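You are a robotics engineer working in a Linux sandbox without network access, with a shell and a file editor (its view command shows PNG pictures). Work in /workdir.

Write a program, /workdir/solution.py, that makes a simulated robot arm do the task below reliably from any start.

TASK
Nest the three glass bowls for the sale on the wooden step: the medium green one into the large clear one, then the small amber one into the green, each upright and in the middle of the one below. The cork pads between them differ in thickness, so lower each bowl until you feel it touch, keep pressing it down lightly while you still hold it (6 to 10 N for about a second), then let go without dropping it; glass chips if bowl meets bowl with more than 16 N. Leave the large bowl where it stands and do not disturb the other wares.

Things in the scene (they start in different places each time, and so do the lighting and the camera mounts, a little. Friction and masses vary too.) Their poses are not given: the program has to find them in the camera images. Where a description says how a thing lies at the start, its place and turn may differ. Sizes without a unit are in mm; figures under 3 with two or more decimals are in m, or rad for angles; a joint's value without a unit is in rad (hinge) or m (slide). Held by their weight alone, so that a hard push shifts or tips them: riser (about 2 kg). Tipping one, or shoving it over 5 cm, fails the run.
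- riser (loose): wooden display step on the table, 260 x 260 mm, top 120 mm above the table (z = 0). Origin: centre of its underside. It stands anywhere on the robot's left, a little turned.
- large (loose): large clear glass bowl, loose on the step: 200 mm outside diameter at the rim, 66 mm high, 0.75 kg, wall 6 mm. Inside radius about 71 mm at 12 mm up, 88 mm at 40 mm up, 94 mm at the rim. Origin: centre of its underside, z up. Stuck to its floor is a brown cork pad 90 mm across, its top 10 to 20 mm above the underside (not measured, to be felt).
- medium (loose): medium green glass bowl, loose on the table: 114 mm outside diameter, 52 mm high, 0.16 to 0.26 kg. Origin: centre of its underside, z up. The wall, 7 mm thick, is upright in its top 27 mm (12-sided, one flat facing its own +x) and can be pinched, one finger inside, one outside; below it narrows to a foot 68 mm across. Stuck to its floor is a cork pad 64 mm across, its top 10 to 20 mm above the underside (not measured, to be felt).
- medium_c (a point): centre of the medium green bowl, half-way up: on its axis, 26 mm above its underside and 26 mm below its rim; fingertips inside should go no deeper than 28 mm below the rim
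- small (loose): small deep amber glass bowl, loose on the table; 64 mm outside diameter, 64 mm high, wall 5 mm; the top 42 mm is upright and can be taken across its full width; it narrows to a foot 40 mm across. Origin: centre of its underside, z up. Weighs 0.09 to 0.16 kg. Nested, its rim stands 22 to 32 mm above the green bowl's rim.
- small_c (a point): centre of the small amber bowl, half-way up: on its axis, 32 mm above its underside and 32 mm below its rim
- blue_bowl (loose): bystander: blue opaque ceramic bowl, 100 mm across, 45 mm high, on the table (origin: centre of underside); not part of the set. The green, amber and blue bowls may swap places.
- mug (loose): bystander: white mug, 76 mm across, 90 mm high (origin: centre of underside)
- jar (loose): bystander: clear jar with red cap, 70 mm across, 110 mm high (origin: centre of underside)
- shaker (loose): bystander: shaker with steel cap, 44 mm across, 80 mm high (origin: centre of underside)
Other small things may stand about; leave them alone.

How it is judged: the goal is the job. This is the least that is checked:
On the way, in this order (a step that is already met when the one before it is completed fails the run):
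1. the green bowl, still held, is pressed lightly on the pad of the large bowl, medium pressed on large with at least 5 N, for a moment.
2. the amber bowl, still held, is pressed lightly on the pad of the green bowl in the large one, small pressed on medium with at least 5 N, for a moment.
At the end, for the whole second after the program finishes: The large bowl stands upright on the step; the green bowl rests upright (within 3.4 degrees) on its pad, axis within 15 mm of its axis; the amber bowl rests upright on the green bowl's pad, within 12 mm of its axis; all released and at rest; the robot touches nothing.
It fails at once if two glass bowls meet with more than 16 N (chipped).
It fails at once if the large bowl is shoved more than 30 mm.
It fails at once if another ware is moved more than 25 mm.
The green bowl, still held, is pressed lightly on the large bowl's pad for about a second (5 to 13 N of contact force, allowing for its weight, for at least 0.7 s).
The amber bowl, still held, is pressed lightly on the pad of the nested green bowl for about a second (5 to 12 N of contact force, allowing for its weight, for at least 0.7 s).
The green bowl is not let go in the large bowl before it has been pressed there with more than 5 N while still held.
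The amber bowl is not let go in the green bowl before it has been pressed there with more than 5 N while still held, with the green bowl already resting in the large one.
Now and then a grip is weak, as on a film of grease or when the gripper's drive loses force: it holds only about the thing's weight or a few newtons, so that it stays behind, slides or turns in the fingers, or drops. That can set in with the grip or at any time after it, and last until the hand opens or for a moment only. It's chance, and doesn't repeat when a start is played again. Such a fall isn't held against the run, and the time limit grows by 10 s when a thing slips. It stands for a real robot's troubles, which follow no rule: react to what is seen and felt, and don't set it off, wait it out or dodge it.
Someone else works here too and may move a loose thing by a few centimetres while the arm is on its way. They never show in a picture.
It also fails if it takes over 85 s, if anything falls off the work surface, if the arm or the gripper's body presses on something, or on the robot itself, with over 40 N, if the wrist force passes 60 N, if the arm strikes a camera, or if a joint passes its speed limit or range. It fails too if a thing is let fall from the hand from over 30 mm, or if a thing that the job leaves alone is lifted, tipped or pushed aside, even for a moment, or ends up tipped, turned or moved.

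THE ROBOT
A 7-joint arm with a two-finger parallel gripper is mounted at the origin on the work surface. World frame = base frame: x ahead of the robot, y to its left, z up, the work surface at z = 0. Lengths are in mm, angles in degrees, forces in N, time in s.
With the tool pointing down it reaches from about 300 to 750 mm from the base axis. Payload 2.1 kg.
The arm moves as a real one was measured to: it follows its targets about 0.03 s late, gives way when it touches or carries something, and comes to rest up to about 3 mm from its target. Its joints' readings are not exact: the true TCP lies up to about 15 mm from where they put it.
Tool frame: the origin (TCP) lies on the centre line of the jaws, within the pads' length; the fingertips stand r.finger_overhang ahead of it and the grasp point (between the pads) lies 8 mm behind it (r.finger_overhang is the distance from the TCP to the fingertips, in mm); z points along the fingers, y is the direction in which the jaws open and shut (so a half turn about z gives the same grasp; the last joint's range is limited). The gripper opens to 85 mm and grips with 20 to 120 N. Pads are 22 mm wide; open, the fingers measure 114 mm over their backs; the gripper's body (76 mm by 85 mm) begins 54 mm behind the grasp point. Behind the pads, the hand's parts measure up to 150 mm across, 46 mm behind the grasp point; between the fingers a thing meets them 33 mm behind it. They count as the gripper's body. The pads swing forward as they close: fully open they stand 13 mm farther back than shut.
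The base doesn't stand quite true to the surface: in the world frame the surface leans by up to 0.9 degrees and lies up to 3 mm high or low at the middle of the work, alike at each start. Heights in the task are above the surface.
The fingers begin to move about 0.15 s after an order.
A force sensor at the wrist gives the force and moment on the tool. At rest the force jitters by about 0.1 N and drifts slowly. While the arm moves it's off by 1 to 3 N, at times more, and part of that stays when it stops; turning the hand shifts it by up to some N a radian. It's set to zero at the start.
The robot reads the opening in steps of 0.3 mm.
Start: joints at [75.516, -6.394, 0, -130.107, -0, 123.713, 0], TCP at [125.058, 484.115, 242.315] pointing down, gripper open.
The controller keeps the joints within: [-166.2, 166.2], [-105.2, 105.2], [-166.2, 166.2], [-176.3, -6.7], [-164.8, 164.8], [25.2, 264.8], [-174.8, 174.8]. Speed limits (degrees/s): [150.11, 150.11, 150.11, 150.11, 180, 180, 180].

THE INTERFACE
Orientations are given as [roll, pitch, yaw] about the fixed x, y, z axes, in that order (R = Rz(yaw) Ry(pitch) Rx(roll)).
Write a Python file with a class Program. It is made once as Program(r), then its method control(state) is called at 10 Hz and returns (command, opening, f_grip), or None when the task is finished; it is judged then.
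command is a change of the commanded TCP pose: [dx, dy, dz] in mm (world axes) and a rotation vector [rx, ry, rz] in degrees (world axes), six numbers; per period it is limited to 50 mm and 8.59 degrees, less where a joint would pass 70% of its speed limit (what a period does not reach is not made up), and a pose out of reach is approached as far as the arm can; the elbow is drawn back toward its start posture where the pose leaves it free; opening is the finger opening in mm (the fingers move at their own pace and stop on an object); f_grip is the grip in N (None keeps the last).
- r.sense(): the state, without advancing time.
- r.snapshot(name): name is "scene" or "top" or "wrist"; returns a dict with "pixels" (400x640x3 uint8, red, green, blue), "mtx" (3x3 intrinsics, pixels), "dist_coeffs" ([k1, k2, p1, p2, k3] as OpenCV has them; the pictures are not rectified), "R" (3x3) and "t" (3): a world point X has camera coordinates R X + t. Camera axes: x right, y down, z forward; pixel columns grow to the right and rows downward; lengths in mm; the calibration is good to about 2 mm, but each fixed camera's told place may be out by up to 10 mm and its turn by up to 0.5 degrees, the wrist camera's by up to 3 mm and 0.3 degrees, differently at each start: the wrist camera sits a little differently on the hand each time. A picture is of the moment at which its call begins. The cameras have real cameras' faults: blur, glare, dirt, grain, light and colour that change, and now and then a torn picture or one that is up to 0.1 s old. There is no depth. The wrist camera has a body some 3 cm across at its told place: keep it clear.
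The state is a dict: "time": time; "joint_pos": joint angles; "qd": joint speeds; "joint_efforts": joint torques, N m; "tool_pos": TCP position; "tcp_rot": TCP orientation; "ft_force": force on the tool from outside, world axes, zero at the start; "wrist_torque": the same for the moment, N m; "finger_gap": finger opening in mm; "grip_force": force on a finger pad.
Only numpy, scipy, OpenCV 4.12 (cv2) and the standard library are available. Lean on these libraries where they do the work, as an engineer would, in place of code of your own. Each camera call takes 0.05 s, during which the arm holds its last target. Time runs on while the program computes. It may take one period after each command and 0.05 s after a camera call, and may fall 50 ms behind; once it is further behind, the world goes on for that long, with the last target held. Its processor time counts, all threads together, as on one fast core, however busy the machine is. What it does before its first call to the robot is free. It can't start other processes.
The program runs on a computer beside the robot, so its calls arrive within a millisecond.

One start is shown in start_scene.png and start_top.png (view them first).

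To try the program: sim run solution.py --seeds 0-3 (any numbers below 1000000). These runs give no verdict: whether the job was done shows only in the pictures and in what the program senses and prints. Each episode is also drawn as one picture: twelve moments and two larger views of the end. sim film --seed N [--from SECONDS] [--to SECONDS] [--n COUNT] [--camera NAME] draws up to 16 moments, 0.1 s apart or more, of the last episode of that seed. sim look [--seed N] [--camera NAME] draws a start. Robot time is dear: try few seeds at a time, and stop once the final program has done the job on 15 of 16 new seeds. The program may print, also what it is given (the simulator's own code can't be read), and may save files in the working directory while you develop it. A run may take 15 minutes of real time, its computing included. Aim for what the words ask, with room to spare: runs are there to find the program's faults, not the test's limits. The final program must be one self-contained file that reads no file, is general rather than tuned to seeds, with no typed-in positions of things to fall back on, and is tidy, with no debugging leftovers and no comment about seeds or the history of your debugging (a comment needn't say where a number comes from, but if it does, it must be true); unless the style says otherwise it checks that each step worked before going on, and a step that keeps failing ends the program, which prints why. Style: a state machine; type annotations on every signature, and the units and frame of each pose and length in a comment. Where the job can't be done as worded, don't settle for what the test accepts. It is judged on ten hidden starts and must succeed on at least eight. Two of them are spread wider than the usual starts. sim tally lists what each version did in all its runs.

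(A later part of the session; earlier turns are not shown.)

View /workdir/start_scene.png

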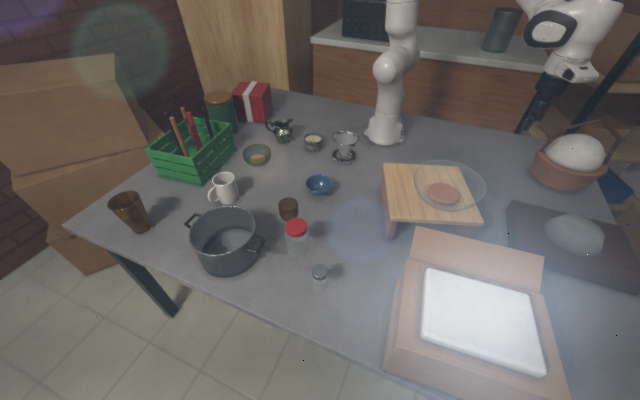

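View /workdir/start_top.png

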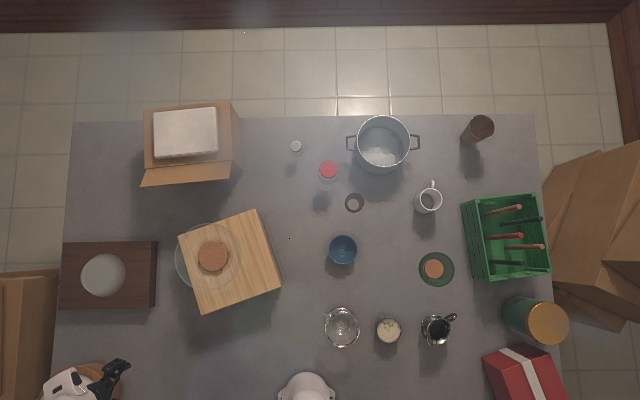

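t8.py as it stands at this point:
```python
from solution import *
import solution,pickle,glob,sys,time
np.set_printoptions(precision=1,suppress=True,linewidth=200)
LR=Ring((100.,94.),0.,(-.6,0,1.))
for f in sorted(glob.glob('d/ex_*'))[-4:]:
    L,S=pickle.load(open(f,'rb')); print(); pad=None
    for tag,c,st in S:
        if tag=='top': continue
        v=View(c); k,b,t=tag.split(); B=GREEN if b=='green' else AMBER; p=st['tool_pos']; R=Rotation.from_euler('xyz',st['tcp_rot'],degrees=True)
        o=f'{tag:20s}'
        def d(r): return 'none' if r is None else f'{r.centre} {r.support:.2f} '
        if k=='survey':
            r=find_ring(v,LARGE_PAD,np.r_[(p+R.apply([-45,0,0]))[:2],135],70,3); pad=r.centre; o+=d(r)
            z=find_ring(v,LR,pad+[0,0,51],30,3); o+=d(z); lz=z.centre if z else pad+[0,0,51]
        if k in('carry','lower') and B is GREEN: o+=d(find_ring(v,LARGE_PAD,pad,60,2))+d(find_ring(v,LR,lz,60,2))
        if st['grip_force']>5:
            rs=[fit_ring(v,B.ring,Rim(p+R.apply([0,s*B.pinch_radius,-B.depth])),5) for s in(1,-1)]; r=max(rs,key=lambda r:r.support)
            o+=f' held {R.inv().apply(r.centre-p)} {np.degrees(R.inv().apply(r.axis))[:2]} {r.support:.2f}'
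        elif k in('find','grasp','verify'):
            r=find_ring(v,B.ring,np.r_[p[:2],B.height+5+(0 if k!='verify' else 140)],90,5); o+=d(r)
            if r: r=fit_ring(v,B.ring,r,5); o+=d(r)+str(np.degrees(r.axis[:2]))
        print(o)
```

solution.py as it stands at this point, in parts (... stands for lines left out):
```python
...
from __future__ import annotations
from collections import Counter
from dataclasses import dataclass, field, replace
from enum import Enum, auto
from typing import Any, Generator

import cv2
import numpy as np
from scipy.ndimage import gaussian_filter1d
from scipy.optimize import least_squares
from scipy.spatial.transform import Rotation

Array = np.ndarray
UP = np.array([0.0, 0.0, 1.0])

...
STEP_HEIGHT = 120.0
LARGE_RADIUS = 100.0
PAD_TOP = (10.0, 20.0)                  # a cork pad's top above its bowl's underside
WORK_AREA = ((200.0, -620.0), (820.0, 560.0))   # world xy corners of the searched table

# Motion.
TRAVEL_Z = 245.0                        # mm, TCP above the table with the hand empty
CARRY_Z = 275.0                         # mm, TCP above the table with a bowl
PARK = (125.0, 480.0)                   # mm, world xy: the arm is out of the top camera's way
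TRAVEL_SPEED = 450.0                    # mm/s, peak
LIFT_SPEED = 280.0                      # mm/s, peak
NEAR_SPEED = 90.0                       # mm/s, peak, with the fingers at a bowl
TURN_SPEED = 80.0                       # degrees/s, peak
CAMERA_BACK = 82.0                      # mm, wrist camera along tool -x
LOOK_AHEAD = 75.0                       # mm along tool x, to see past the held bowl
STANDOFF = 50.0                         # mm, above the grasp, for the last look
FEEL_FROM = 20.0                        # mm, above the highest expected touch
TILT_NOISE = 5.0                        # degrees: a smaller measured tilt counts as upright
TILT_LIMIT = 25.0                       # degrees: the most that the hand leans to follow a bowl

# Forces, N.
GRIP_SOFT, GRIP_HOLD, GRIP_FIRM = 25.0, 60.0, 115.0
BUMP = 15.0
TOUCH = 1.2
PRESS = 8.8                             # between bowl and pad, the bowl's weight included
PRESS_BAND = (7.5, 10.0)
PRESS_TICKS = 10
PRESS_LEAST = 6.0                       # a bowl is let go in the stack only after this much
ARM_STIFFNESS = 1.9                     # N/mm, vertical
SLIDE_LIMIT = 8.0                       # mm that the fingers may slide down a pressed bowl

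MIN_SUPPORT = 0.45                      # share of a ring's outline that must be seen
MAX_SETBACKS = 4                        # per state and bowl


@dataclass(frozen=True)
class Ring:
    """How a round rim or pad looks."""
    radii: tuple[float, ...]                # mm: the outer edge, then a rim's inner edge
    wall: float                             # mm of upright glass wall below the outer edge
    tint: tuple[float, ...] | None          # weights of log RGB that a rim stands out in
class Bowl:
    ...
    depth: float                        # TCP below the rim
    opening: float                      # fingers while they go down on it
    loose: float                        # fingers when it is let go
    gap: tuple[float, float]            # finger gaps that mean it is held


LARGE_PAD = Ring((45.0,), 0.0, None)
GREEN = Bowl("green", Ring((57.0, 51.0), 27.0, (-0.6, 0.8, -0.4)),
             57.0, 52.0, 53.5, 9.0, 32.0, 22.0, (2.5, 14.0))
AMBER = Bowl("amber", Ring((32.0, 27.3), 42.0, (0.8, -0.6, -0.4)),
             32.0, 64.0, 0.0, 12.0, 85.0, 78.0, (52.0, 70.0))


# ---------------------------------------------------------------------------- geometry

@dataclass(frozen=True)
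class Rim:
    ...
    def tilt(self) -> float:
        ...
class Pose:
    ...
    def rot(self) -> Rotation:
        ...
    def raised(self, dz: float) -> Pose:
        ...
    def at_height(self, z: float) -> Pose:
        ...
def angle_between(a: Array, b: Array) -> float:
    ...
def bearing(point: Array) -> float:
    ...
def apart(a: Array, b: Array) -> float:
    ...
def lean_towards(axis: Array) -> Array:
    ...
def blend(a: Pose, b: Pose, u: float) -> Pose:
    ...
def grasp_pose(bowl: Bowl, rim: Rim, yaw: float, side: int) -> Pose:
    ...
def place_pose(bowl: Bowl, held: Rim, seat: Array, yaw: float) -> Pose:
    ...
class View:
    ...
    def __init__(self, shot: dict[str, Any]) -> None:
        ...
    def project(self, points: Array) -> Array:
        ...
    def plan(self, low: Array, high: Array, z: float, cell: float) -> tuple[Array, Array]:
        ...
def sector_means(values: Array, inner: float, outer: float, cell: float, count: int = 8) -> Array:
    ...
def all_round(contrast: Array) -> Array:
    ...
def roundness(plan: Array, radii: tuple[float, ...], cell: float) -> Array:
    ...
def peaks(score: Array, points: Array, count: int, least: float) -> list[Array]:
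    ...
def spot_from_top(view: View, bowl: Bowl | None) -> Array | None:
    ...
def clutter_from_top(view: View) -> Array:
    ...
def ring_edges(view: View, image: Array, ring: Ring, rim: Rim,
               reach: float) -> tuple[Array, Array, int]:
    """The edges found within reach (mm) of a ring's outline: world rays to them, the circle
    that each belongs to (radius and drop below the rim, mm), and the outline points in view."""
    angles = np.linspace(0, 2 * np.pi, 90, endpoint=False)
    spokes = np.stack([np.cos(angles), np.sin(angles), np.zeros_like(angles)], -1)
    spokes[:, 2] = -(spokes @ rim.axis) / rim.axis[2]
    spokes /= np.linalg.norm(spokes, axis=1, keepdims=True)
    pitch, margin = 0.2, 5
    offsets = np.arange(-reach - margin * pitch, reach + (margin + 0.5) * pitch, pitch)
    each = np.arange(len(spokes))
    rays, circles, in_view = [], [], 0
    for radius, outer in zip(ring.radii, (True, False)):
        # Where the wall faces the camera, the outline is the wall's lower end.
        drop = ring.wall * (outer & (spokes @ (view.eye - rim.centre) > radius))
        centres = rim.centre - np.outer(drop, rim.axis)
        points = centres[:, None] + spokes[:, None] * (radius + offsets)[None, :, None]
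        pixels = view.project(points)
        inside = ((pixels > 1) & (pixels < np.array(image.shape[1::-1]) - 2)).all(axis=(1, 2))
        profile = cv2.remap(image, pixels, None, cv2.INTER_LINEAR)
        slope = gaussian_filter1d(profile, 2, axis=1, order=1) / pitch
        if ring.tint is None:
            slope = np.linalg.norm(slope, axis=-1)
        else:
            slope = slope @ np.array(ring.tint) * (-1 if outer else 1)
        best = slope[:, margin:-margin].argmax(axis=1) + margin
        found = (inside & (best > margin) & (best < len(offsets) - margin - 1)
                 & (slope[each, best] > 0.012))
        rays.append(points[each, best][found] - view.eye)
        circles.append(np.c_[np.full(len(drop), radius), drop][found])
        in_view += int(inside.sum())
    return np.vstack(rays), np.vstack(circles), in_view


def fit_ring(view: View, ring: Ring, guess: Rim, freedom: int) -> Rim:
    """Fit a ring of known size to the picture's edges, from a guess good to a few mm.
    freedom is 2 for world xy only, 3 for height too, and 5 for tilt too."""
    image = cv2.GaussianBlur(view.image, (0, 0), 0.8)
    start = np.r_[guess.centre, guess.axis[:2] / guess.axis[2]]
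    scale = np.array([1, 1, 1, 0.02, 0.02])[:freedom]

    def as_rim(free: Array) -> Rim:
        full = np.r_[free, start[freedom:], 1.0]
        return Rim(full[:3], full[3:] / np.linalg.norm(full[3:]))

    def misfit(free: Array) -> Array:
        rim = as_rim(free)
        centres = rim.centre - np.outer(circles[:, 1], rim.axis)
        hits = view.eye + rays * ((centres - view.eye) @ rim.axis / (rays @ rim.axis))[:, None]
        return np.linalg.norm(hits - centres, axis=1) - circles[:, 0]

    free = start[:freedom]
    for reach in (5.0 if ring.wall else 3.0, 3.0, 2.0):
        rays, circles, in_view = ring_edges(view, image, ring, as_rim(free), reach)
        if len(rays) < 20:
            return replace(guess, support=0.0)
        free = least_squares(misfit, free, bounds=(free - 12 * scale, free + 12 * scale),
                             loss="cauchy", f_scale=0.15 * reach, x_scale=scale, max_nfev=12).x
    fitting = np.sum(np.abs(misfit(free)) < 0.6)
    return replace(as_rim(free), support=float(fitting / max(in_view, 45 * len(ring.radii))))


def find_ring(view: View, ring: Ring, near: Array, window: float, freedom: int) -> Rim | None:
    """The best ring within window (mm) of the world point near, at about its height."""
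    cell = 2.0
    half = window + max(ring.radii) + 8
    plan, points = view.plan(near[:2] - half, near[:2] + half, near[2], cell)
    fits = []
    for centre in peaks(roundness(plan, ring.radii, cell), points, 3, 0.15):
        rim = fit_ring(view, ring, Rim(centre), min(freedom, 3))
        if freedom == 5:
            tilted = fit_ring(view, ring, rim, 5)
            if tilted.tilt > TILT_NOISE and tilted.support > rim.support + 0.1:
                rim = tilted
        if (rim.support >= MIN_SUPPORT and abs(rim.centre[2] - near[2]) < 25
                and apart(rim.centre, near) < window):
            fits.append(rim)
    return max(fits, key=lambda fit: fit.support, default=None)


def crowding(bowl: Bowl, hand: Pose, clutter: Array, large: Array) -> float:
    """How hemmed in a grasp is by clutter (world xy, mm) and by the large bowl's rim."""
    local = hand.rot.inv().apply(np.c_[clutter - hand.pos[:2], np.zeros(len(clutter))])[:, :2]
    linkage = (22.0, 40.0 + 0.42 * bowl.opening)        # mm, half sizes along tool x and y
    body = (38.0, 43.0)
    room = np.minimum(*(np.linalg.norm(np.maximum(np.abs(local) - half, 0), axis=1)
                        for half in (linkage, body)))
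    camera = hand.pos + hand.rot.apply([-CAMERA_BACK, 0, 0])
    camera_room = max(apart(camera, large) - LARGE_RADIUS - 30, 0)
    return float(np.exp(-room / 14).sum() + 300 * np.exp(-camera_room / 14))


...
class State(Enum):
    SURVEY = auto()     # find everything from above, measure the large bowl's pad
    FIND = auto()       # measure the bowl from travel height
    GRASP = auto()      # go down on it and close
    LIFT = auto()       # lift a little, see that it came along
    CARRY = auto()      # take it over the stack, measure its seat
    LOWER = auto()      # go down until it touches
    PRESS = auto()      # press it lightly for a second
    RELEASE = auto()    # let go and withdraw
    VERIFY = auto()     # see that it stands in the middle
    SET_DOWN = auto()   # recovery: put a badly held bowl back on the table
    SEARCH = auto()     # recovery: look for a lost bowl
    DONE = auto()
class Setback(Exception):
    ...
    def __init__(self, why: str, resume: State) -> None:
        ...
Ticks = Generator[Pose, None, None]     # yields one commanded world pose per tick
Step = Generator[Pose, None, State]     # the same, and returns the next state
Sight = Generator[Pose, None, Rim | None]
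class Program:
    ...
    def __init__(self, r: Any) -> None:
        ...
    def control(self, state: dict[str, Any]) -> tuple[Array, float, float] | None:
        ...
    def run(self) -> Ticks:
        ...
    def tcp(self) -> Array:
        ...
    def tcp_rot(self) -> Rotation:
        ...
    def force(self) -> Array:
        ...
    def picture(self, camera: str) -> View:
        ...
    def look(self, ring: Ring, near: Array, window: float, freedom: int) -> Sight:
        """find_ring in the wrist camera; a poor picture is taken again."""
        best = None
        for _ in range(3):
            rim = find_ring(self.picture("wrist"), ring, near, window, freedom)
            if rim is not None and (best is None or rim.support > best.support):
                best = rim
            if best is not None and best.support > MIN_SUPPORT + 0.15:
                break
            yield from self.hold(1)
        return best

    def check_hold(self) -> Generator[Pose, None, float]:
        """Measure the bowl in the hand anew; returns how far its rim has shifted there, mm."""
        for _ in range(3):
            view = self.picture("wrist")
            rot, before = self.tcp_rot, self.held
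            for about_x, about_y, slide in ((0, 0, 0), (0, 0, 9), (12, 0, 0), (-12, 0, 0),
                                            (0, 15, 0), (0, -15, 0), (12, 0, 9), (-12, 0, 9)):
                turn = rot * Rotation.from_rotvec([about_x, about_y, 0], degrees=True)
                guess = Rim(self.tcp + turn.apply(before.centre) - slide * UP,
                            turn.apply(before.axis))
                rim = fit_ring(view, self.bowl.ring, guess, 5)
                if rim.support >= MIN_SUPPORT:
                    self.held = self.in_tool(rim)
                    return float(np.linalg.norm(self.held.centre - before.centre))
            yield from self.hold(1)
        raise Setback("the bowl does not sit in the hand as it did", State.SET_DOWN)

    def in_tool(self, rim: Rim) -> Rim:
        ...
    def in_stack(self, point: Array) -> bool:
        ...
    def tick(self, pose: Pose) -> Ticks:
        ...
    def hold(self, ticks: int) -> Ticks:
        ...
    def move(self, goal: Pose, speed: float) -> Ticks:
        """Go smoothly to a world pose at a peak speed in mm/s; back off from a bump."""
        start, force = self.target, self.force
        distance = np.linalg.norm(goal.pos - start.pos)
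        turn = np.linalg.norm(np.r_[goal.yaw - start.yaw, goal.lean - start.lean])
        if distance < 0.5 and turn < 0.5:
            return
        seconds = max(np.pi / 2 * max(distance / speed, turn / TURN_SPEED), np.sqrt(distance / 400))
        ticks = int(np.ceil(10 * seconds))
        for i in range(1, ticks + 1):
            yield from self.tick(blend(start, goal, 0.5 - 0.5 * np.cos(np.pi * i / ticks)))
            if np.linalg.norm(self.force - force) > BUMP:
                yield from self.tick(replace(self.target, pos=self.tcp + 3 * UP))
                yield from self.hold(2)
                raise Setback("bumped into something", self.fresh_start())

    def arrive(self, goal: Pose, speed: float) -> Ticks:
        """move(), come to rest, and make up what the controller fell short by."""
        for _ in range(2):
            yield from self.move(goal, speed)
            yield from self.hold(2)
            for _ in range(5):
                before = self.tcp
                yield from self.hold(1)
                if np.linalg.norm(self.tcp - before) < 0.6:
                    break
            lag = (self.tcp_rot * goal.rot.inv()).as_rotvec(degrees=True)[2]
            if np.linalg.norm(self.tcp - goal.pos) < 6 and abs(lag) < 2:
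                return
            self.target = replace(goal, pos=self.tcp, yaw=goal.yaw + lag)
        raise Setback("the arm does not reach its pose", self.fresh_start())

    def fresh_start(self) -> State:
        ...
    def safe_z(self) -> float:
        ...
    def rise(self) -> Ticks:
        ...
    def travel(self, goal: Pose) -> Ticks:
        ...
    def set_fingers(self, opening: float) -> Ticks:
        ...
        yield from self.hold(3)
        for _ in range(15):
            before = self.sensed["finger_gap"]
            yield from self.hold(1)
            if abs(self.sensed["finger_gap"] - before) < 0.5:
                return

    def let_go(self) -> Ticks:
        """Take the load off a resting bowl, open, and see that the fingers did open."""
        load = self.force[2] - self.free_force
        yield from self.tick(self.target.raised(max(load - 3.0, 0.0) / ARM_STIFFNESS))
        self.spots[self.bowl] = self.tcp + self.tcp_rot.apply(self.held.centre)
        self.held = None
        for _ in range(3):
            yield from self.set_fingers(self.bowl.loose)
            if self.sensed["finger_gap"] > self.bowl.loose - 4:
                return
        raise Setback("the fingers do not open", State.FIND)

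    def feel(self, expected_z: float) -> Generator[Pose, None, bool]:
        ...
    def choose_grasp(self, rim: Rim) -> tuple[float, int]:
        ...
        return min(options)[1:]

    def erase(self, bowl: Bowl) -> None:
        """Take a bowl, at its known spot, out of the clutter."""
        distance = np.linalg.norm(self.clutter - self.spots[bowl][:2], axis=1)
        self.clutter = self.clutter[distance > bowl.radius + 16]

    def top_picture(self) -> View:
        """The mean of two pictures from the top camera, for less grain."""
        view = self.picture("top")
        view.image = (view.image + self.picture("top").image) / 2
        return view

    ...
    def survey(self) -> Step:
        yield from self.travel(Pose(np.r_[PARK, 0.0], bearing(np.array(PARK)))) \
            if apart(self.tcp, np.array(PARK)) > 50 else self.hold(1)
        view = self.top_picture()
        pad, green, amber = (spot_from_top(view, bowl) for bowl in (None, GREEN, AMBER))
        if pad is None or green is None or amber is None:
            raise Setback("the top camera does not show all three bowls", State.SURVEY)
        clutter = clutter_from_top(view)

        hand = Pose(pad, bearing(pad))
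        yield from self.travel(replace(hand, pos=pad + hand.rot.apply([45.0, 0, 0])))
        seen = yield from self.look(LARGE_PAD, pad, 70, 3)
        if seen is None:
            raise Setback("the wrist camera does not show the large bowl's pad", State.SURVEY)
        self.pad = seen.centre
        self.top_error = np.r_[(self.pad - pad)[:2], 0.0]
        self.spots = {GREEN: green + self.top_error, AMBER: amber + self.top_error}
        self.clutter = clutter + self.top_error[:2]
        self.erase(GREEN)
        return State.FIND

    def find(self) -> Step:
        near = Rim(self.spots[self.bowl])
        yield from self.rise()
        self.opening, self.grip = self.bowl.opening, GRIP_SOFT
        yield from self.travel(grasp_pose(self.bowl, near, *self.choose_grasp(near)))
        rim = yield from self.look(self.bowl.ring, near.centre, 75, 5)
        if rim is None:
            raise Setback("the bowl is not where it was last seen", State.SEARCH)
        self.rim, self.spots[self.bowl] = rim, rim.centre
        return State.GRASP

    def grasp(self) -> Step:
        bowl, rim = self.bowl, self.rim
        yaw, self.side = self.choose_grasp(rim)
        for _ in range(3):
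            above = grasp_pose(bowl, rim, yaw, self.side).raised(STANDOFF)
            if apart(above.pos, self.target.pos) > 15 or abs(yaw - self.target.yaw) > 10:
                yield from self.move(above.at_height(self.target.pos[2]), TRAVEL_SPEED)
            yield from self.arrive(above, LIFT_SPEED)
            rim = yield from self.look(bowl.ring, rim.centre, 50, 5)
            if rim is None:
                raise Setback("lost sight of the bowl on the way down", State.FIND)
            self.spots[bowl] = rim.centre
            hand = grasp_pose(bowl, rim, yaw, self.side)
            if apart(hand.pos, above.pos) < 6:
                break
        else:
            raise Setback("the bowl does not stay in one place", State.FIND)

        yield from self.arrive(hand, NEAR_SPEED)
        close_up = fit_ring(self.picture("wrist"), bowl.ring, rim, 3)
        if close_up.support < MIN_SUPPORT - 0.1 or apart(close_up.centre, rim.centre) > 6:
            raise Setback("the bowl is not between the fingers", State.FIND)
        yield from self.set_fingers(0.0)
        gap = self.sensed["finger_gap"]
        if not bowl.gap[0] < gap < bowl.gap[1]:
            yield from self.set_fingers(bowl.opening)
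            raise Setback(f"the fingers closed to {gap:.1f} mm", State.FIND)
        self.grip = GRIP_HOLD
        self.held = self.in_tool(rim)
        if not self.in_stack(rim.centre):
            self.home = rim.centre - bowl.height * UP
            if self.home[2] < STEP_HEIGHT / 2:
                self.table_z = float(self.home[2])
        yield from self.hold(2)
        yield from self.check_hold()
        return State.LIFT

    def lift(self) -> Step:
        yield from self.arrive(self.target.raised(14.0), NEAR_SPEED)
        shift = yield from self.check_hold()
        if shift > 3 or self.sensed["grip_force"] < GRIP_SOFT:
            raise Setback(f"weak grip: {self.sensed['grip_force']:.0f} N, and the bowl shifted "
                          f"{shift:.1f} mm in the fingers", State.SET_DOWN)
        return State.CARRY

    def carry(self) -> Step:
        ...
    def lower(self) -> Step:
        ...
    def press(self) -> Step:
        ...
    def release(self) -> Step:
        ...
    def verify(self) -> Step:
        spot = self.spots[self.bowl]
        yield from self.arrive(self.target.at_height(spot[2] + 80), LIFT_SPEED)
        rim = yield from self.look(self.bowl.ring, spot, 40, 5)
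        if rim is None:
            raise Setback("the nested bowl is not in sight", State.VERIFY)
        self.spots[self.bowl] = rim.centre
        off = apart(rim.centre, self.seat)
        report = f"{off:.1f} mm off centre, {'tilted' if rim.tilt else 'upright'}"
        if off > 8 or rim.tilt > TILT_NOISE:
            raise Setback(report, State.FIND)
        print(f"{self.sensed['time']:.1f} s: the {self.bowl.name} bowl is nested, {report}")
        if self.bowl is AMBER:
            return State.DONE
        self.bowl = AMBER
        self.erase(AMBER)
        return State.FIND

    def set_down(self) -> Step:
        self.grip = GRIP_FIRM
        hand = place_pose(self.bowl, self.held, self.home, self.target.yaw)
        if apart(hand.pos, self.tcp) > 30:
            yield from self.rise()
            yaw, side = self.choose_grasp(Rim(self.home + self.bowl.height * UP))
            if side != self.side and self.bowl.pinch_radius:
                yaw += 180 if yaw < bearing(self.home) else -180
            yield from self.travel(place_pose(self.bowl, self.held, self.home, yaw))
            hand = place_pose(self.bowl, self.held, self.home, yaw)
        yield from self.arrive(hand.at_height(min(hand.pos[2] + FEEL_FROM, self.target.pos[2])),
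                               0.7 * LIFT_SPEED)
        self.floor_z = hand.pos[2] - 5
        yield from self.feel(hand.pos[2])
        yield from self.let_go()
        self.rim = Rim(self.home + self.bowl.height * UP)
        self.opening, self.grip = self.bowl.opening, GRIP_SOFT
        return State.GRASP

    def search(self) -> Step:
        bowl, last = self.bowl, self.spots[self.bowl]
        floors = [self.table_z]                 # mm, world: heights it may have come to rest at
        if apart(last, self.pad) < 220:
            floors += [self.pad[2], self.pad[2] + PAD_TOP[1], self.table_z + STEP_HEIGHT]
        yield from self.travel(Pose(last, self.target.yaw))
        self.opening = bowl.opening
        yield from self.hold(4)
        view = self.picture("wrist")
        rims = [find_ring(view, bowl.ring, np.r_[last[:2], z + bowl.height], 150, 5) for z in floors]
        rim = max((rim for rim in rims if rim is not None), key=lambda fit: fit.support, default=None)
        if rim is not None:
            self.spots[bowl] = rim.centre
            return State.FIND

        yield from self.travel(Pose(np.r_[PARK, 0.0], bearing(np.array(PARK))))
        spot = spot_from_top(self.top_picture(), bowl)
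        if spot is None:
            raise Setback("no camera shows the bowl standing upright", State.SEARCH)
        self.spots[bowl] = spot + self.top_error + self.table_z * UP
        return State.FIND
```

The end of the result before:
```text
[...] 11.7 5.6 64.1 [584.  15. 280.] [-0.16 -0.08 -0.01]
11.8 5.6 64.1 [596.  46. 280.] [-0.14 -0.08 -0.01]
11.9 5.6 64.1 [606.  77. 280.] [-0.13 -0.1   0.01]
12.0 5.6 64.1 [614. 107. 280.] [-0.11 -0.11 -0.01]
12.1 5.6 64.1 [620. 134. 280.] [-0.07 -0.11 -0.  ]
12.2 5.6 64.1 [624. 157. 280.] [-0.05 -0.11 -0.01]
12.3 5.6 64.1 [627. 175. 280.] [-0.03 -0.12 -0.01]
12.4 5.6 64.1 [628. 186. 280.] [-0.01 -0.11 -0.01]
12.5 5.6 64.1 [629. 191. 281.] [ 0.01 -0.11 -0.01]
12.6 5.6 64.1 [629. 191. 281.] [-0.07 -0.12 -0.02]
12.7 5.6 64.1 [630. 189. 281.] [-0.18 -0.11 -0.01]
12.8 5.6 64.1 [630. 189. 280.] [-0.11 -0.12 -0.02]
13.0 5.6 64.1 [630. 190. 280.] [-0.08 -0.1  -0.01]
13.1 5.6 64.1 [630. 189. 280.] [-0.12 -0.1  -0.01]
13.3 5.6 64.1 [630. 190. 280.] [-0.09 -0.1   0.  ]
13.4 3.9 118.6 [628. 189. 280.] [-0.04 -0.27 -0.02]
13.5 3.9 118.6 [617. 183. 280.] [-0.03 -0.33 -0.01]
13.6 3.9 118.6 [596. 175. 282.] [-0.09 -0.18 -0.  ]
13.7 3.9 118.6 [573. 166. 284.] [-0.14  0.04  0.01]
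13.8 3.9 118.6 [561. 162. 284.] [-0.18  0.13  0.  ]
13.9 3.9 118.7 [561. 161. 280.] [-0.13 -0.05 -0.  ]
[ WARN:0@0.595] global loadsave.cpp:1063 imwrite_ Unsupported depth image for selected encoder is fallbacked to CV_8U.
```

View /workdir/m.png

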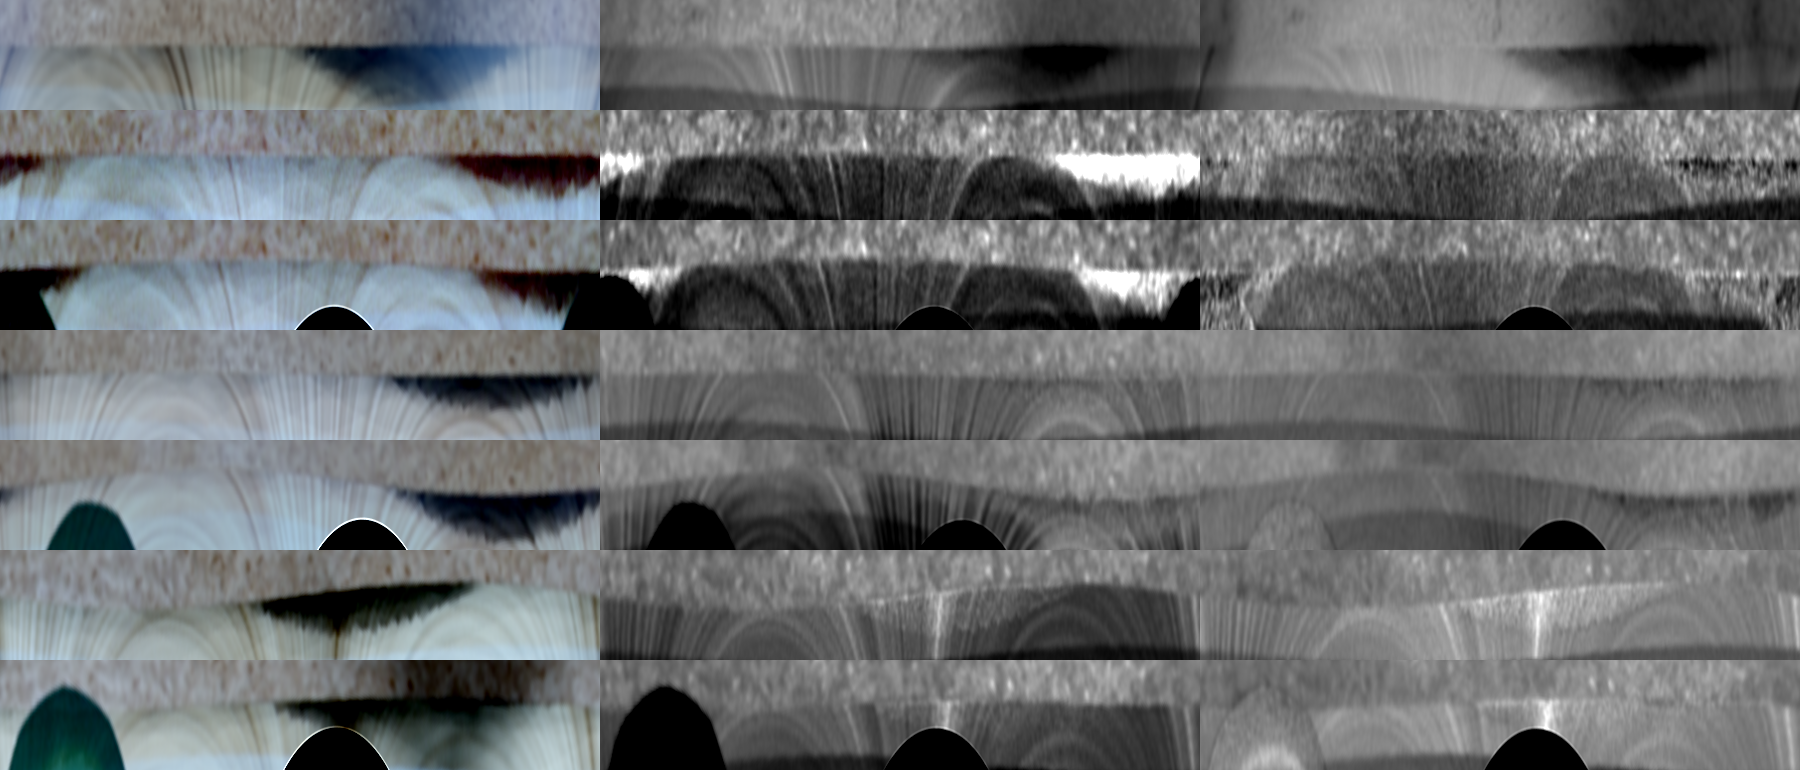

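```bash
cd /workdir; cat > ed.py <<'E'
s=open('solution.py').read()
def rep(a,b):
    global s
    assert s.count(a)==1,a
    s=s.replace(a,b)
def between(a,b,new):
    global s
    i=s.index(a); j=s.index(b,i); s=s[:i]+new+s[j:]
def save(): open('solution.py','w').write(s)
E
python3 - <<'E'
import ed; from ed import *
rep('(57.0, 51.0), 27.0','(56.2, 50.3), 27.0'); rep('(32.0, 27.3), 42.0','(31.3, 26.7), 42.0')
rep('53.5, 9.0, 32.0, 22.0, (2.5, 14.0)','53.5, 10.0, 32.0, 22.0, (2.0, 14.0)'); rep('0.0, 12.0, 85.0','0.0, 13.0, 85.0')
rep('25.0, 60.0, 115.0','25.0, 60.0, 100.0')
rep('(5.0 if ring.wall else 3.0, 3.0, 2.0)','((5.0, 3.0, 2.0) if ring.wall else (2.0, 1.6))')
between('def find_ring','def crowding','''def sharpen(view: View, ring: Ring, centre: Array, rises: tuple[int, ...]) -> Array:
    """The roundest place (world, mm) close to a rough centre, tried at these heights above it."""
    half, best = max(ring.radii) + 13, (-1.0, centre)
    for rise in rises:
        at = centre + (view.eye - centre) * rise / (view.eye - centre)[2]
        plan, points = view.plan(at[:2] - half, at[:2] + half, at[2], 1.0)
        score = roundness(plan, ring.radii, 1.0)
        score[np.linalg.norm(points - at, axis=-1) > 9] = -1
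        if score.max() > best[0]:
            best = (score.max(), points[np.unravel_index(score.argmax(), score.shape)])
    return best[1]


def find_ring(view: View, ring: Ring, near: Array, window: float, freedom: int) -> Rim | None:
    """The best ring within window (mm) of the world point near, at about its height."""
    half = window + max(ring.radii) + 8
    plan, points = view.plan(near[:2] - half, near[:2] + half, near[2], 2.0)
    score = roundness(plan, ring.radii, 2.0)
    score[np.linalg.norm(points - near, axis=-1) > window] = -1
    rises = (0,) if freedom == 2 else (-12, -6, 0, 6, 12, 18)
    best = Rim(near)
    for centre in peaks(score, points, 3, 0.15):
        rim = fit_ring(view, ring, Rim(sharpen(view, ring, centre, rises)), freedom)
        if rim.support > best.support and abs(rim.centre[2] - near[2]) < 25:
            best = rim
        if best.support >= GOOD_SUPPORT:
            break
    return best if best.support >= MIN_SUPPORT else None


def find_held(view: View, ring: Ring, last: Rim, tcp: Array, rot: Rotation) -> Rim | None:
    """World rim of a held bowl, from its last rim in the tool frame and the world TCP pose;
    it may have slid or turned in the fingers since."""
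    best = Rim(tcp)
    for slide in (0, 9):                                                    # mm
        for turn in np.vstack([np.zeros(3), 10 * np.eye(3), -10 * np.eye(3)]):  # degrees
            turned = rot * Rotation.from_rotvec(turn, degrees=True)
            guess = Rim(tcp + turned.apply(last.centre) - slide * UP, turned.apply(last.axis))
            best = max(best, fit_ring(view, ring, guess, 5), key=lambda fit: fit.support)
            if best.support >= GOOD_SUPPORT:
                return best
    return best if best.support >= MIN_SUPPORT + 0.1 else None


''')
rep('''MIN_SUPPORT = 0.45                      # share of a ring's outline that must be seen
''','''MIN_SUPPORT = 0.45                      # share of a ring's outline that must be seen
GOOD_SUPPORT = 0.7                      # the share at which no better fit is sought
CORNER_GAP = 6.6                        # mm: a wider pinch is on a corner of the green wall
''')
rep('best.support > MIN_SUPPORT + 0.15','best.support >= GOOD_SUPPORT')
between('''            view = self.picture("wrist")
            rot, before''','''            yield from self.hold(1)
        raise Setback("the bowl does not sit''','''            view = self.picture("wrist")
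            rim = find_held(view, self.bowl.ring, self.held, self.tcp, self.tcp_rot)
            if rim is not None:
                before, self.held = self.held, self.in_tool(rim)
                return float(np.linalg.norm(self.held.centre - before.centre))
''')
between('''        yield from self.set_fingers(0.0)
        gap''','''        self.held = self.in_tool(rim)
        if not''','''        gap = yield from self.close()
        if bowl is GREEN and gap > CORNER_GAP:      # it would snap round later: take the next flat
            yield from self.set_fingers(bowl.opening)
            rim = (yield from self.look(bowl.ring, rim.centre, 20, 5)) or rim
            yaw -= np.copysign(15.0, yaw - bearing(rim.centre))
            yield from self.arrive(grasp_pose(bowl, rim, yaw, self.side), NEAR_SPEED)
            gap = yield from self.close()
        if not bowl.gap[0] < gap < bowl.gap[1]:
            yield from self.set_fingers(bowl.opening)
            raise Setback(f"the fingers closed to {gap:.1f} mm", State.FIND)
''')
rep('''        yield from self.hold(2)
        yield from self.check_hold()
        return State.LIFT''','''        yield from self.check_hold()
        return State.LIFT''')
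rep('''    def let_go(self)''','''    def close(self) -> Generator[Pose, None, float]:
        """Close softly, then tighten; returns the finger gap, mm."""
        self.grip = GRIP_SOFT
        yield from self.set_fingers(0.0)
        self.grip = GRIP_HOLD
        yield from self.hold(3)
        return float(self.sensed["finger_gap"])

    def let_go(self)''')
rep('self.opening, self.grip = self.bowl.opening, GRIP_SOFT\n        yield from self.travel','self.opening = self.bowl.opening\n        yield from self.travel')
rep('self.opening, self.grip = self.bowl.opening, GRIP_SOFT\n        return','self.opening = self.bowl.opening\n        return')
rep('''fit_ring(self.picture("wrist"), bowl.ring, rim, 3)
        if close_up.support < MIN_SUPPORT - 0.1 or''','''yield from self.look(bowl.ring, rim.centre, 15, 5)
        if close_up is None or''')
rep('''{'tilted' if rim.tilt else 'upright'}"''','''tilted {rim.tilt:.1f} degrees"''')
rep('''        yield from self.travel(Pose(np.r_[PARK, 0.0], bearing(np.array(PARK)))) \\
            if apart(self.tcp, np.array(PARK)) > 50 else self.hold(1)
        view = self.top_picture()
''','''        view = yield from self.top_picture()
''')
between('    def top_picture','        view = self.picture("top")','''    def top_picture(self) -> Generator[Pose, None, View]:
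        """Get out of the top camera's way; the mean of two of its pictures, for less grain."""
        if bearing(self.tcp) < PARK_BEARING - 5:
            park = 500.0 * np.array([np.cos(np.radians(PARK_BEARING)),
                                     np.sin(np.radians(PARK_BEARING)), 0.0])
            yield from self.travel(Pose(park, PARK_BEARING))
''')
rep('''PARK = (125.0, 480.0)                   # mm, world xy: the arm is out of the top camera's way''','''PARK = np.array([125.0, 480.0, 0.0])    # mm, world: over here the arm hides none of the bowls''')
between('        if bearing(self.tcp) < PARK_BEARING','        view = self.picture("top")','''        if apart(self.tcp, PARK) > 50:
            yield from self.travel(Pose(PARK, bearing(PARK)))
''')
rep('''        yield from self.travel(Pose(np.r_[PARK, 0.0], bearing(np.array(PARK))))
        spot = spot_from_top(self.top_picture(), bowl)''','''        spot = spot_from_top((yield from self.top_picture()), bowl)''')
save()
E
python3 - <<'E'
s=open('t8.py').read()
s=s.replace("rs=[fit_ring(v,B.ring,Rim(p+R.apply([0,s*B.pinch_radius,-B.depth])),5) for s in(1,-1)]; r=max(rs,key=lambda r:r.support)","rs=[find_held(v,B.ring,Rim(np.array([0,s*B.pinch_radius,-B.depth]),-UP),p,R) or Rim(p) for s in(1,-1)]; r=max(rs,key=lambda r:r.support)")
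s=s.replace("            if r: r=fit_ring(v,B.ring,r,5); o+=d(r)+str(np.degrees(r.axis[:2]))","            if r: o+=str(np.degrees(r.axis[:2]))").replace("+d(find_ring(v,LR,lz,60,2))","").replace("z=find_ring(v,LR,pad+[0,0,51],30,3); o+=d(z); lz=z.centre if z else pad+[0,0,51]","")
open('t8.py','w').write(s)
E
python3 t8.py
```

```text

survey green 2.7    [538.6 201.3 146.3] 0.91 
find green 4.8      [ 636.2 -139.    61.3] 0.97 [-1.4  0.7]
grasp green 6.0     [ 652.  -146.5   62. ] 0.79 [-1.2  0.7]
grasp green 6.9     [ 652.  -146.8   62.1] 0.85 [-1.4  0.9]
grasp green 8.1     [ 651.6 -146.5   62.1] 0.94 [-1.4  0.9]
grasp green 8.9      held [  4.9 -53.6 -11.4] [-1.7 -0.3] 0.89
lift green 9.6       held [  4.9 -53.6 -11.3] [-1.6 -0.4] 0.86
carry green 12.7    none held [  5.2 -53.6 -11.5] [-1.5 -0.4] 0.81
carry green 12.8    none held [  5.2 -53.6 -11.5] [-1.5 -0.4] 0.80
carry green 13.0    none held [  5.2 -53.6 -11.5] [-1.4 -0.4] 0.81
carry green 13.4    [539.4 200.6 146.3] 0.51  held [  5.2 -53.6 -11.5] [-1.4 -0.4] 0.81
carry green 13.6    [539.4 200.6 146.3] 0.51  held [  5.2 -53.6 -11.4] [-1.4 -0.4] 0.80
carry green 13.7    [539.3 200.6 146.3] 0.52  held [  5.2 -53.6 -11.4] [-1.4 -0.3] 0.81
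carry green 14.2    none held [  5.2 -53.6 -11.5] [-1.4 -0.3] 0.81
carry green 14.3    [538.8 190.  146.3] 0.46  held [  5.2 -53.6 -11.4] [-1.4 -0.3] 0.80
carry green 14.5    [539.  189.9 146.3] 0.48  held [  5.2 -53.6 -11.5] [-1.5 -0.4] 0.80
carry green 14.9    none held [  5.1 -53.6 -11.5] [-1.5 -0.4] 0.81
carry green 15.1    none held [  5.2 -53.6 -11.4] [-1.4 -0.4] 0.81
carry green 15.2    none held [  5.2 -53.6 -11.5] [-1.5 -0.4] 0.80

survey green 2.5    [515.3 195.4 152.1] 0.49 
find green 4.2      [ 566.3 -129.7   60.5] 0.94 [-1.9  0.6]
grasp green 5.6     [ 564.9 -128.4   61.1] 0.85 [-1.8  0.3]
grasp green 6.9     [ 564.6 -128.    61.1] 0.96 [-1.6  0.4]
grasp green 7.7      held [  2.6  54.1 -11.1] [-1.8 -0.1] 0.92
lift green 8.4       held [  2.7  54.2 -10.6] [-1.8  0.1] 0.89
carry green 11.3    [517.5 196.  152.1] 0.49  held [  2.7  54.2 -10.5] [-1.9  0.1] 0.90
carry green 11.4    [517.6 196.3 152.1] 0.53  held [  2.7  54.2 -10.5] [-1.9 -0. ] 0.86
lower green 12.9    none held [  2.7  54.1 -10.7] [-2.   0.1] 0.92
verify green 18.0   [519.  194.8 196.4] 0.86 [-2.2 -0.2]
find amber 20.3     [ 484.8 -291.1   74.3] 0.82 [-2.4  1.6]
grasp amber 21.6    [ 484.1 -289.6   73.4] 0.91 [-2.1  1.3]
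grasp amber 22.8    [ 484.  -289.1   73. ] 0.91 [-2.   1.2]
grasp amber 23.6     held [ -0.9   1.6 -13.2] [-2.4 -0.1] 0.93
lift amber 24.3      held [ -1.    1.7 -13.3] [-2.5 -0. ] 0.95
carry amber 28.0     held [ -0.7   1.6 -12.9] [-2.3 -0.2] 0.82
carry amber 28.0     held [ -0.8   1.5 -12.9] [-2.3 -0.2] 0.86
lower amber 29.5     held [ -0.9   1.6 -13.2] [-2.3 -0.2] 0.91
verify amber 34.1   none

Traceback (most recent call last):
  File "/workdir/t8.py", line 13, in <module>
    r=find_ring(v,LARGE_PAD,np.r_[(p+R.apply([-45,0,0]))[:2],135],70,3); pad=r.centre; o+=d(r)
                                                                             ^^^^^^^^
AttributeError: 'NoneType' object has no attribute 'centre'
```

```bash
cd /workdir; cat > t10.py <<'E'
from solution import *
import pickle,glob
np.set_printoptions(precision=1,suppress=True,linewidth=200)
fs=sorted(glob.glob('d/ex_*')); rows=[]
for f,c0 in zip(fs[-4:],([538.6,201.3,146.3],[518.6,195.3,144.7],[447.5,338.4,143.1],[541,209,140])):
    L,S=pickle.load(open(f,'rb')); v=View(S[2][1]); c0=np.array(c0)
    near=np.r_[c0[:2],135]
    plan,pts=v.plan(near[:2]-120,near[:2]+120,135,2.); sc=roundness(plan,(45.,),2.)
    pk=peaks(sc,pts,3,.15); print(c0,pk,sc.max())
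    for rise in (-6,0,6,12,18):
        c=sharpen(v,LARGE_PAD,pk[0],(rise,)); r=fit_ring(v,LARGE_PAD,Rim(c),3)
        plan,pts=v.plan(c[:2]-58,c[:2]+58,c[2],1.); print('  ',c,'%.2f'%roundness(plan,(45.,),1.)[58,58],r.centre,'%.2f'%r.support)
E
python3 t10.py
```

```text
[538.6 201.3 146.3] [array([540.6, 201.3, 135. ]), array([538.6, 189.3, 135. ]), array([604.6, 137.3, 135. ])] 0.43606472
   [538.5 199.6 129. ] 0.30 [538.4 199.7 128.8] 0.42
   [539.6 199.3 135. ] 0.37 [538.7 199.9 135.7] 0.57
   [539.7 201.  141. ] 0.47 [538.6 201.3 146.4] 0.89
   [538.8 201.8 147. ] 0.52 [538.6 201.3 146.3] 0.90
   [539.8 200.5 153. ] 0.45 [539.  200.3 150.5] 0.41
[518.6 195.3 144.7] [array([520.6, 195.3, 135. ]), array([602.6, 141.3, 135. ]), array([588.6, 131.3, 135. ])] 0.517854
   [525.9 187.5 129. ] 0.41 [525.2 187.7 131.1] 0.34
   [525.6 188.3 135. ] 0.44 [526.2 189.9 134.7] 0.31
   [519.3 195.1 141. ] 0.56 [518.7 195.4 144.6] 0.76
   [516.9 195.9 147. ] 0.63 [518.6 195.4 144.7] 0.76
   [514.6 194.7 153. ] 0.69 [515.4 195.4 152. ] 0.47
[447.5 338.4 143.1] [array([449.5, 340.4, 135. ]), array([533.5, 386.4, 135. ]), array([505.5, 408.4, 135. ])] 0.5800281
   [455.2 334.1 129. ] 0.43 [455.1 333.9 131.1] 0.40
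   [454.5 334.4 135. ] 0.44 [455.3 333.7 134.2] 0.32
   [447.8 338.7 141. ] 0.56 [447.5 338.4 142.8] 0.67
   [446.  338.9 147. ] 0.64 [447.1 338.5 144.2] 0.63
   [444.3 338.2 153. ] 0.64 [445.3 338.5 150.1] 0.48
[541 209 140] [array([531., 203., 135.]), array([601., 257., 135.]), array([445., 215., 135.])] 0.53834474
   [533.8 205.3 129. ] 0.50 [533.9 206.5 127.4] 0.51
   [533. 205. 135.] 0.49 [533.8 206.7 130.1] 0.53
   [533.2 207.7 141. ] 0.51 [533.6 208.  140.4] 0.44
   [535.5 208.4 147. ] 0.55 [535.5 207.7 148.8] 0.36
   [534.7 208.1 153. ] 0.61 [533.9 208.5 155.4] 0.39
```

```bash
cd /workdir; python3 - <<'E'
import ed; from ed import *
between('def sharpen','def find_ring','''def edge_strength(slope: Array) -> Array:
    """Size of a log-colour slope; hue counts most, as grain and shadow change it least."""
    light = slope.mean(-1, keepdims=True)
    return np.sqrt(light[..., 0] ** 2 + 6 * ((slope - light) ** 2).sum(-1))


def sharpen(view: View, radius: float, centre: Array, known_height: bool) -> Array:
    """World centre (mm) of the disc near a rough one whose outline has most edge crests on it.
    This tells a cork pad's own edge from that of its shadow."""
    pitch = 0.25
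    angles = np.linspace(0, 2 * np.pi, 120, endpoint=False)
    spokes = np.stack([np.cos(angles), np.sin(angles), np.zeros_like(angles)], -1)
    steps = np.arange(radius - 22, radius + 22, pitch)
    pixels = view.project(centre + spokes[:, None] * steps[None, :, None])
    polar = cv2.remap(view.image, pixels, None, cv2.INTER_LINEAR)
    edge = edge_strength(gaussian_filter(polar, (0.7, 2.5, 0), order=(0, 1, 0), mode="wrap")) / pitch
    crest = np.clip(edge / (gaussian_filter1d(edge, 10, axis=1) + 0.008), 0, 1.8)

    shifts = np.mgrid[-11:11:0.7, -11:11:0.7, 0:1].reshape(3, -1).T
    along = shifts @ spokes.T
    across2 = (shifts ** 2).sum(1)[:, None] - along ** 2
    sizes = np.array([radius]) if known_height else np.arange(radius - 3, radius + 5, 0.5)
    votes = np.array([crest[np.arange(len(spokes)), np.rint(
        (along + np.sqrt(size ** 2 - across2) - steps[0]) / pitch).astype(int)].mean(1)
        for size in sizes])
    size, shift = np.unravel_index(votes.argmax(), votes.shape)
    return view.eye + (centre + shifts[shift] - view.eye) * radius / sizes[size]


''')
rep('import gaussian_filter1d','import gaussian_filter, gaussian_filter1d')
rep('''    rises = (0,) if freedom == 2 else (-12, -6, 0, 6, 12, 18)
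''','')
rep('''        rim = fit_ring(view, ring, Rim(sharpen(view, ring, centre, rises)), freedom)
''','''        if ring is LARGE_PAD:
            rim = fit_ring(view, ring, Rim(sharpen(view, ring.radii[0], centre, freedom == 2)), freedom)
        else:
            rim = fit_ring(view, ring, fit_ring(view, ring, Rim(centre), 3), freedom)
''')
rep('slope = np.linalg.norm(slope, axis=-1)','slope = edge_strength(gaussian_filter1d(slope, 0.7, axis=0, mode="wrap"))')
rep('(2.0, 1.6)','(1.6, 1.6)')
save()
E
python3 t8.py | grep -v "carry amber\|lower\|lift"; cat > t11.py <<'E'
from solution import *
import pickle,glob
np.set_printoptions(precision=1,suppress=True,linewidth=200)
for f in sorted(glob.glob('d/ex_*'))[:3]:
    L,S=pickle.load(open(f,'rb')); print(find_ring(View(S[2][1]),LARGE_PAD,np.r_[S[2][2]['tool_pos'][:2]+[45,0],135],70,3))
E
python3 t11.py
```

```text

survey green 2.7    [538.5 201.3 146.3] 0.76 
find green 4.8      [ 636.2 -139.    61.3] 0.97 [-1.4  0.6]
grasp green 6.0     [ 652.  -146.5   61.9] 0.79 [-1.2  0.7]
grasp green 6.9     [ 652.  -146.8   62.1] 0.85 [-1.4  0.9]
grasp green 8.1     [ 651.6 -146.5   62.2] 0.95 [-1.4  1. ]
grasp green 8.9      held [  4.9 -53.6 -11.4] [-1.7 -0.3] 0.89
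carry green 12.7    [539.4 200.5 146.3] 0.59  held [  5.2 -53.6 -11.5] [-1.5 -0.4] 0.81
carry green 12.8    [539.4 200.5 146.3] 0.57  held [  5.2 -53.6 -11.5] [-1.5 -0.4] 0.80
carry green 13.0    [539.5 200.4 146.3] 0.69  held [  5.2 -53.6 -11.5] [-1.4 -0.4] 0.81
carry green 13.4    [539.5 200.4 146.3] 0.67  held [  5.2 -53.6 -11.5] [-1.4 -0.4] 0.81
carry green 13.6    [539.4 200.5 146.3] 0.49  held [  5.2 -53.6 -11.4] [-1.4 -0.4] 0.80
carry green 13.7    [539.5 200.5 146.3] 0.62  held [  5.2 -53.6 -11.4] [-1.4 -0.3] 0.81
carry green 14.2    [539.6 200.4 146.3] 0.71  held [  5.2 -53.6 -11.5] [-1.4 -0.3] 0.81
carry green 14.3    [539.6 200.4 146.3] 0.69  held [  5.2 -53.6 -11.4] [-1.4 -0.3] 0.80
carry green 14.5    [539.4 200.5 146.3] 0.57  held [  5.2 -53.6 -11.5] [-1.5 -0.4] 0.80
carry green 14.9    [539.5 200.5 146.3] 0.60  held [  5.1 -53.6 -11.5] [-1.5 -0.4] 0.81
carry green 15.1    [539.5 200.4 146.3] 0.68  held [  5.2 -53.6 -11.4] [-1.4 -0.4] 0.81
carry green 15.2    [539.5 200.5 146.3] 0.69  held [  5.2 -53.6 -11.5] [-1.5 -0.4] 0.80

survey green 2.5    [518.7 195.3 144.5] 0.87 
find green 4.2      [ 566.2 -129.7   60.5] 0.94 [-2.   0.7]
grasp green 5.6     [ 564.9 -128.4   61.1] 0.85 [-1.8  0.3]
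grasp green 6.9     [ 564.6 -128.    61.1] 0.95 [-1.6  0.4]
grasp green 7.7      held [  2.6  54.1 -11.1] [-1.8 -0.1] 0.92
carry green 11.3    [519.8 194.7 144.5] 0.86  held [  2.7  54.2 -10.5] [-1.9  0.1] 0.90
carry green 11.4    [519.8 194.6 144.5] 0.87  held [  2.7  54.2 -10.5] [-1.9 -0. ] 0.86
verify green 18.0   [519.  194.8 196.5] 0.87 [-2.1 -0.2]
find amber 20.3     [ 484.9 -291.1   74.3] 0.82 [-2.3  1.6]
grasp amber 21.6    [ 484.1 -289.6   73.4] 0.91 [-2.   1.3]
grasp amber 22.8    [ 484.  -289.1   73. ] 0.91 [-2.   1.2]
grasp amber 23.6     held [ -0.9   1.6 -13.2] [-2.4 -0.1] 0.93
verify amber 34.1   none

survey green 2.3    [447.6 338.3 142.3] 0.92 
find green 5.2      [ 438.9 -322.2   58.8] 0.94 [-1.2  1. ]
grasp green 6.5     [ 438.7 -320.1   59.3] 0.87 [-1.1  1.3]
grasp green 7.8     [ 438.8 -319.5   59.3] 0.94 [-1.   1.1]
grasp green 8.6      held [  1.9 -54.  -11.3] [-1.7 -0.6] 0.86
carry green 13.4    [448.5 336.7 142.3] 0.68  held [  1.9 -54.  -11.3] [-1.8 -0.9] 0.88
carry green 13.6    [448.5 336.7 142.3] 0.69  held [  2.  -54.  -11.3] [-1.7 -0.7] 0.90
carry green 13.8    [448.5 336.7 142.3] 0.69  held [  1.9 -54.  -11.3] [-1.8 -0.8] 0.90
carry green 13.9    [448.5 336.7 142.3] 0.71  held [  2.  -54.  -11.2] [-1.8 -0.7] 0.90
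verify green 20.4   [449.7 335.1 192.9] 0.91 [-1.9 -0.1]
find amber 22.8     [ 674.3 -250.1   79. ] 0.87 [-2.4  1.2]
grasp amber 23.9    [ 673.6 -247.9   78. ] 0.91 [-2.3  1. ]
grasp amber 25.2    [ 673.5 -247.1   77.3] 0.96 [-2.2  1. ]
grasp amber 25.9     held [ -1.1  -1.4 -13.3] [-2.3 -1. ] 0.97
verify amber 37.3   [451.6 333.3 219.6] 0.92 [-2.2 -0.5]

survey green 2.9    [540.4 212.5 140.4] 0.87 
survey green 3.1    [540.5 212.3 140.6] 0.88 
find green 5.2      [552.6 -88.6  60.6] 1.00 [-1.3  0.7]
grasp green 6.8     [552.2 -86.5  60.9] 0.83 [-1.3  0.4]
grasp green 8.1     [552.  -86.   61.2] 0.94 [-1.1  0.7]
grasp green 8.8      held [ -0.5 -53.2 -10.7] [-1.3  0.6] 0.84
carry green 12.8    [541.6 210.8 140.6] 0.62  held [ -3.5 -53.2  -5.8] [-2.  -1.4] 0.81
carry green 13.0    [541.6 210.6 140.6] 0.66  held [ -3.5 -53.1  -5.9] [-2.  -1.4] 0.83
carry green 13.1    [541.7 210.6 140.6] 0.60  held [ -3.5 -53.2  -5.9] [-2.  -1.4] 0.82
carry green 13.3    [541.7 210.5 140.6] 0.66  held [ -3.5 -53.1  -5.8] [-1.8 -1.3] 0.82
verify green 19.9   [542.4 209.8 191.5] 0.83 [-1.7  0.6]
find amber 22.3     [ 543.9 -430.5   77.2] 0.79 [-1.6  2.4]
grasp amber 23.5    [ 544.2 -428.7   76.5] 0.91 [-1.4  1.9]
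grasp amber 24.7    [ 544.3 -428.1   76.2] 0.94 [-1.4  1.8]
grasp amber 25.5     held [ -0.6  -0.4 -13.7] [-2.3  0.5] 0.90
verify amber 36.4   [542.7 209.5 222.9] 0.92 [-2.1 -0.2]
Rim(centre=array([422.4, 139.1, 140. ]), axis=array([0., 0., 1.]), support=0.7)
Rim(centre=array([538.6, 192.6, 146.5]), axis=array([0., 0., 1.]), support=0.9777777777777777)
Rim(centre=array([502.9, 300.6, 140.7]), axis=array([0., 0., 1.]), support=0.9666666666666667)
```

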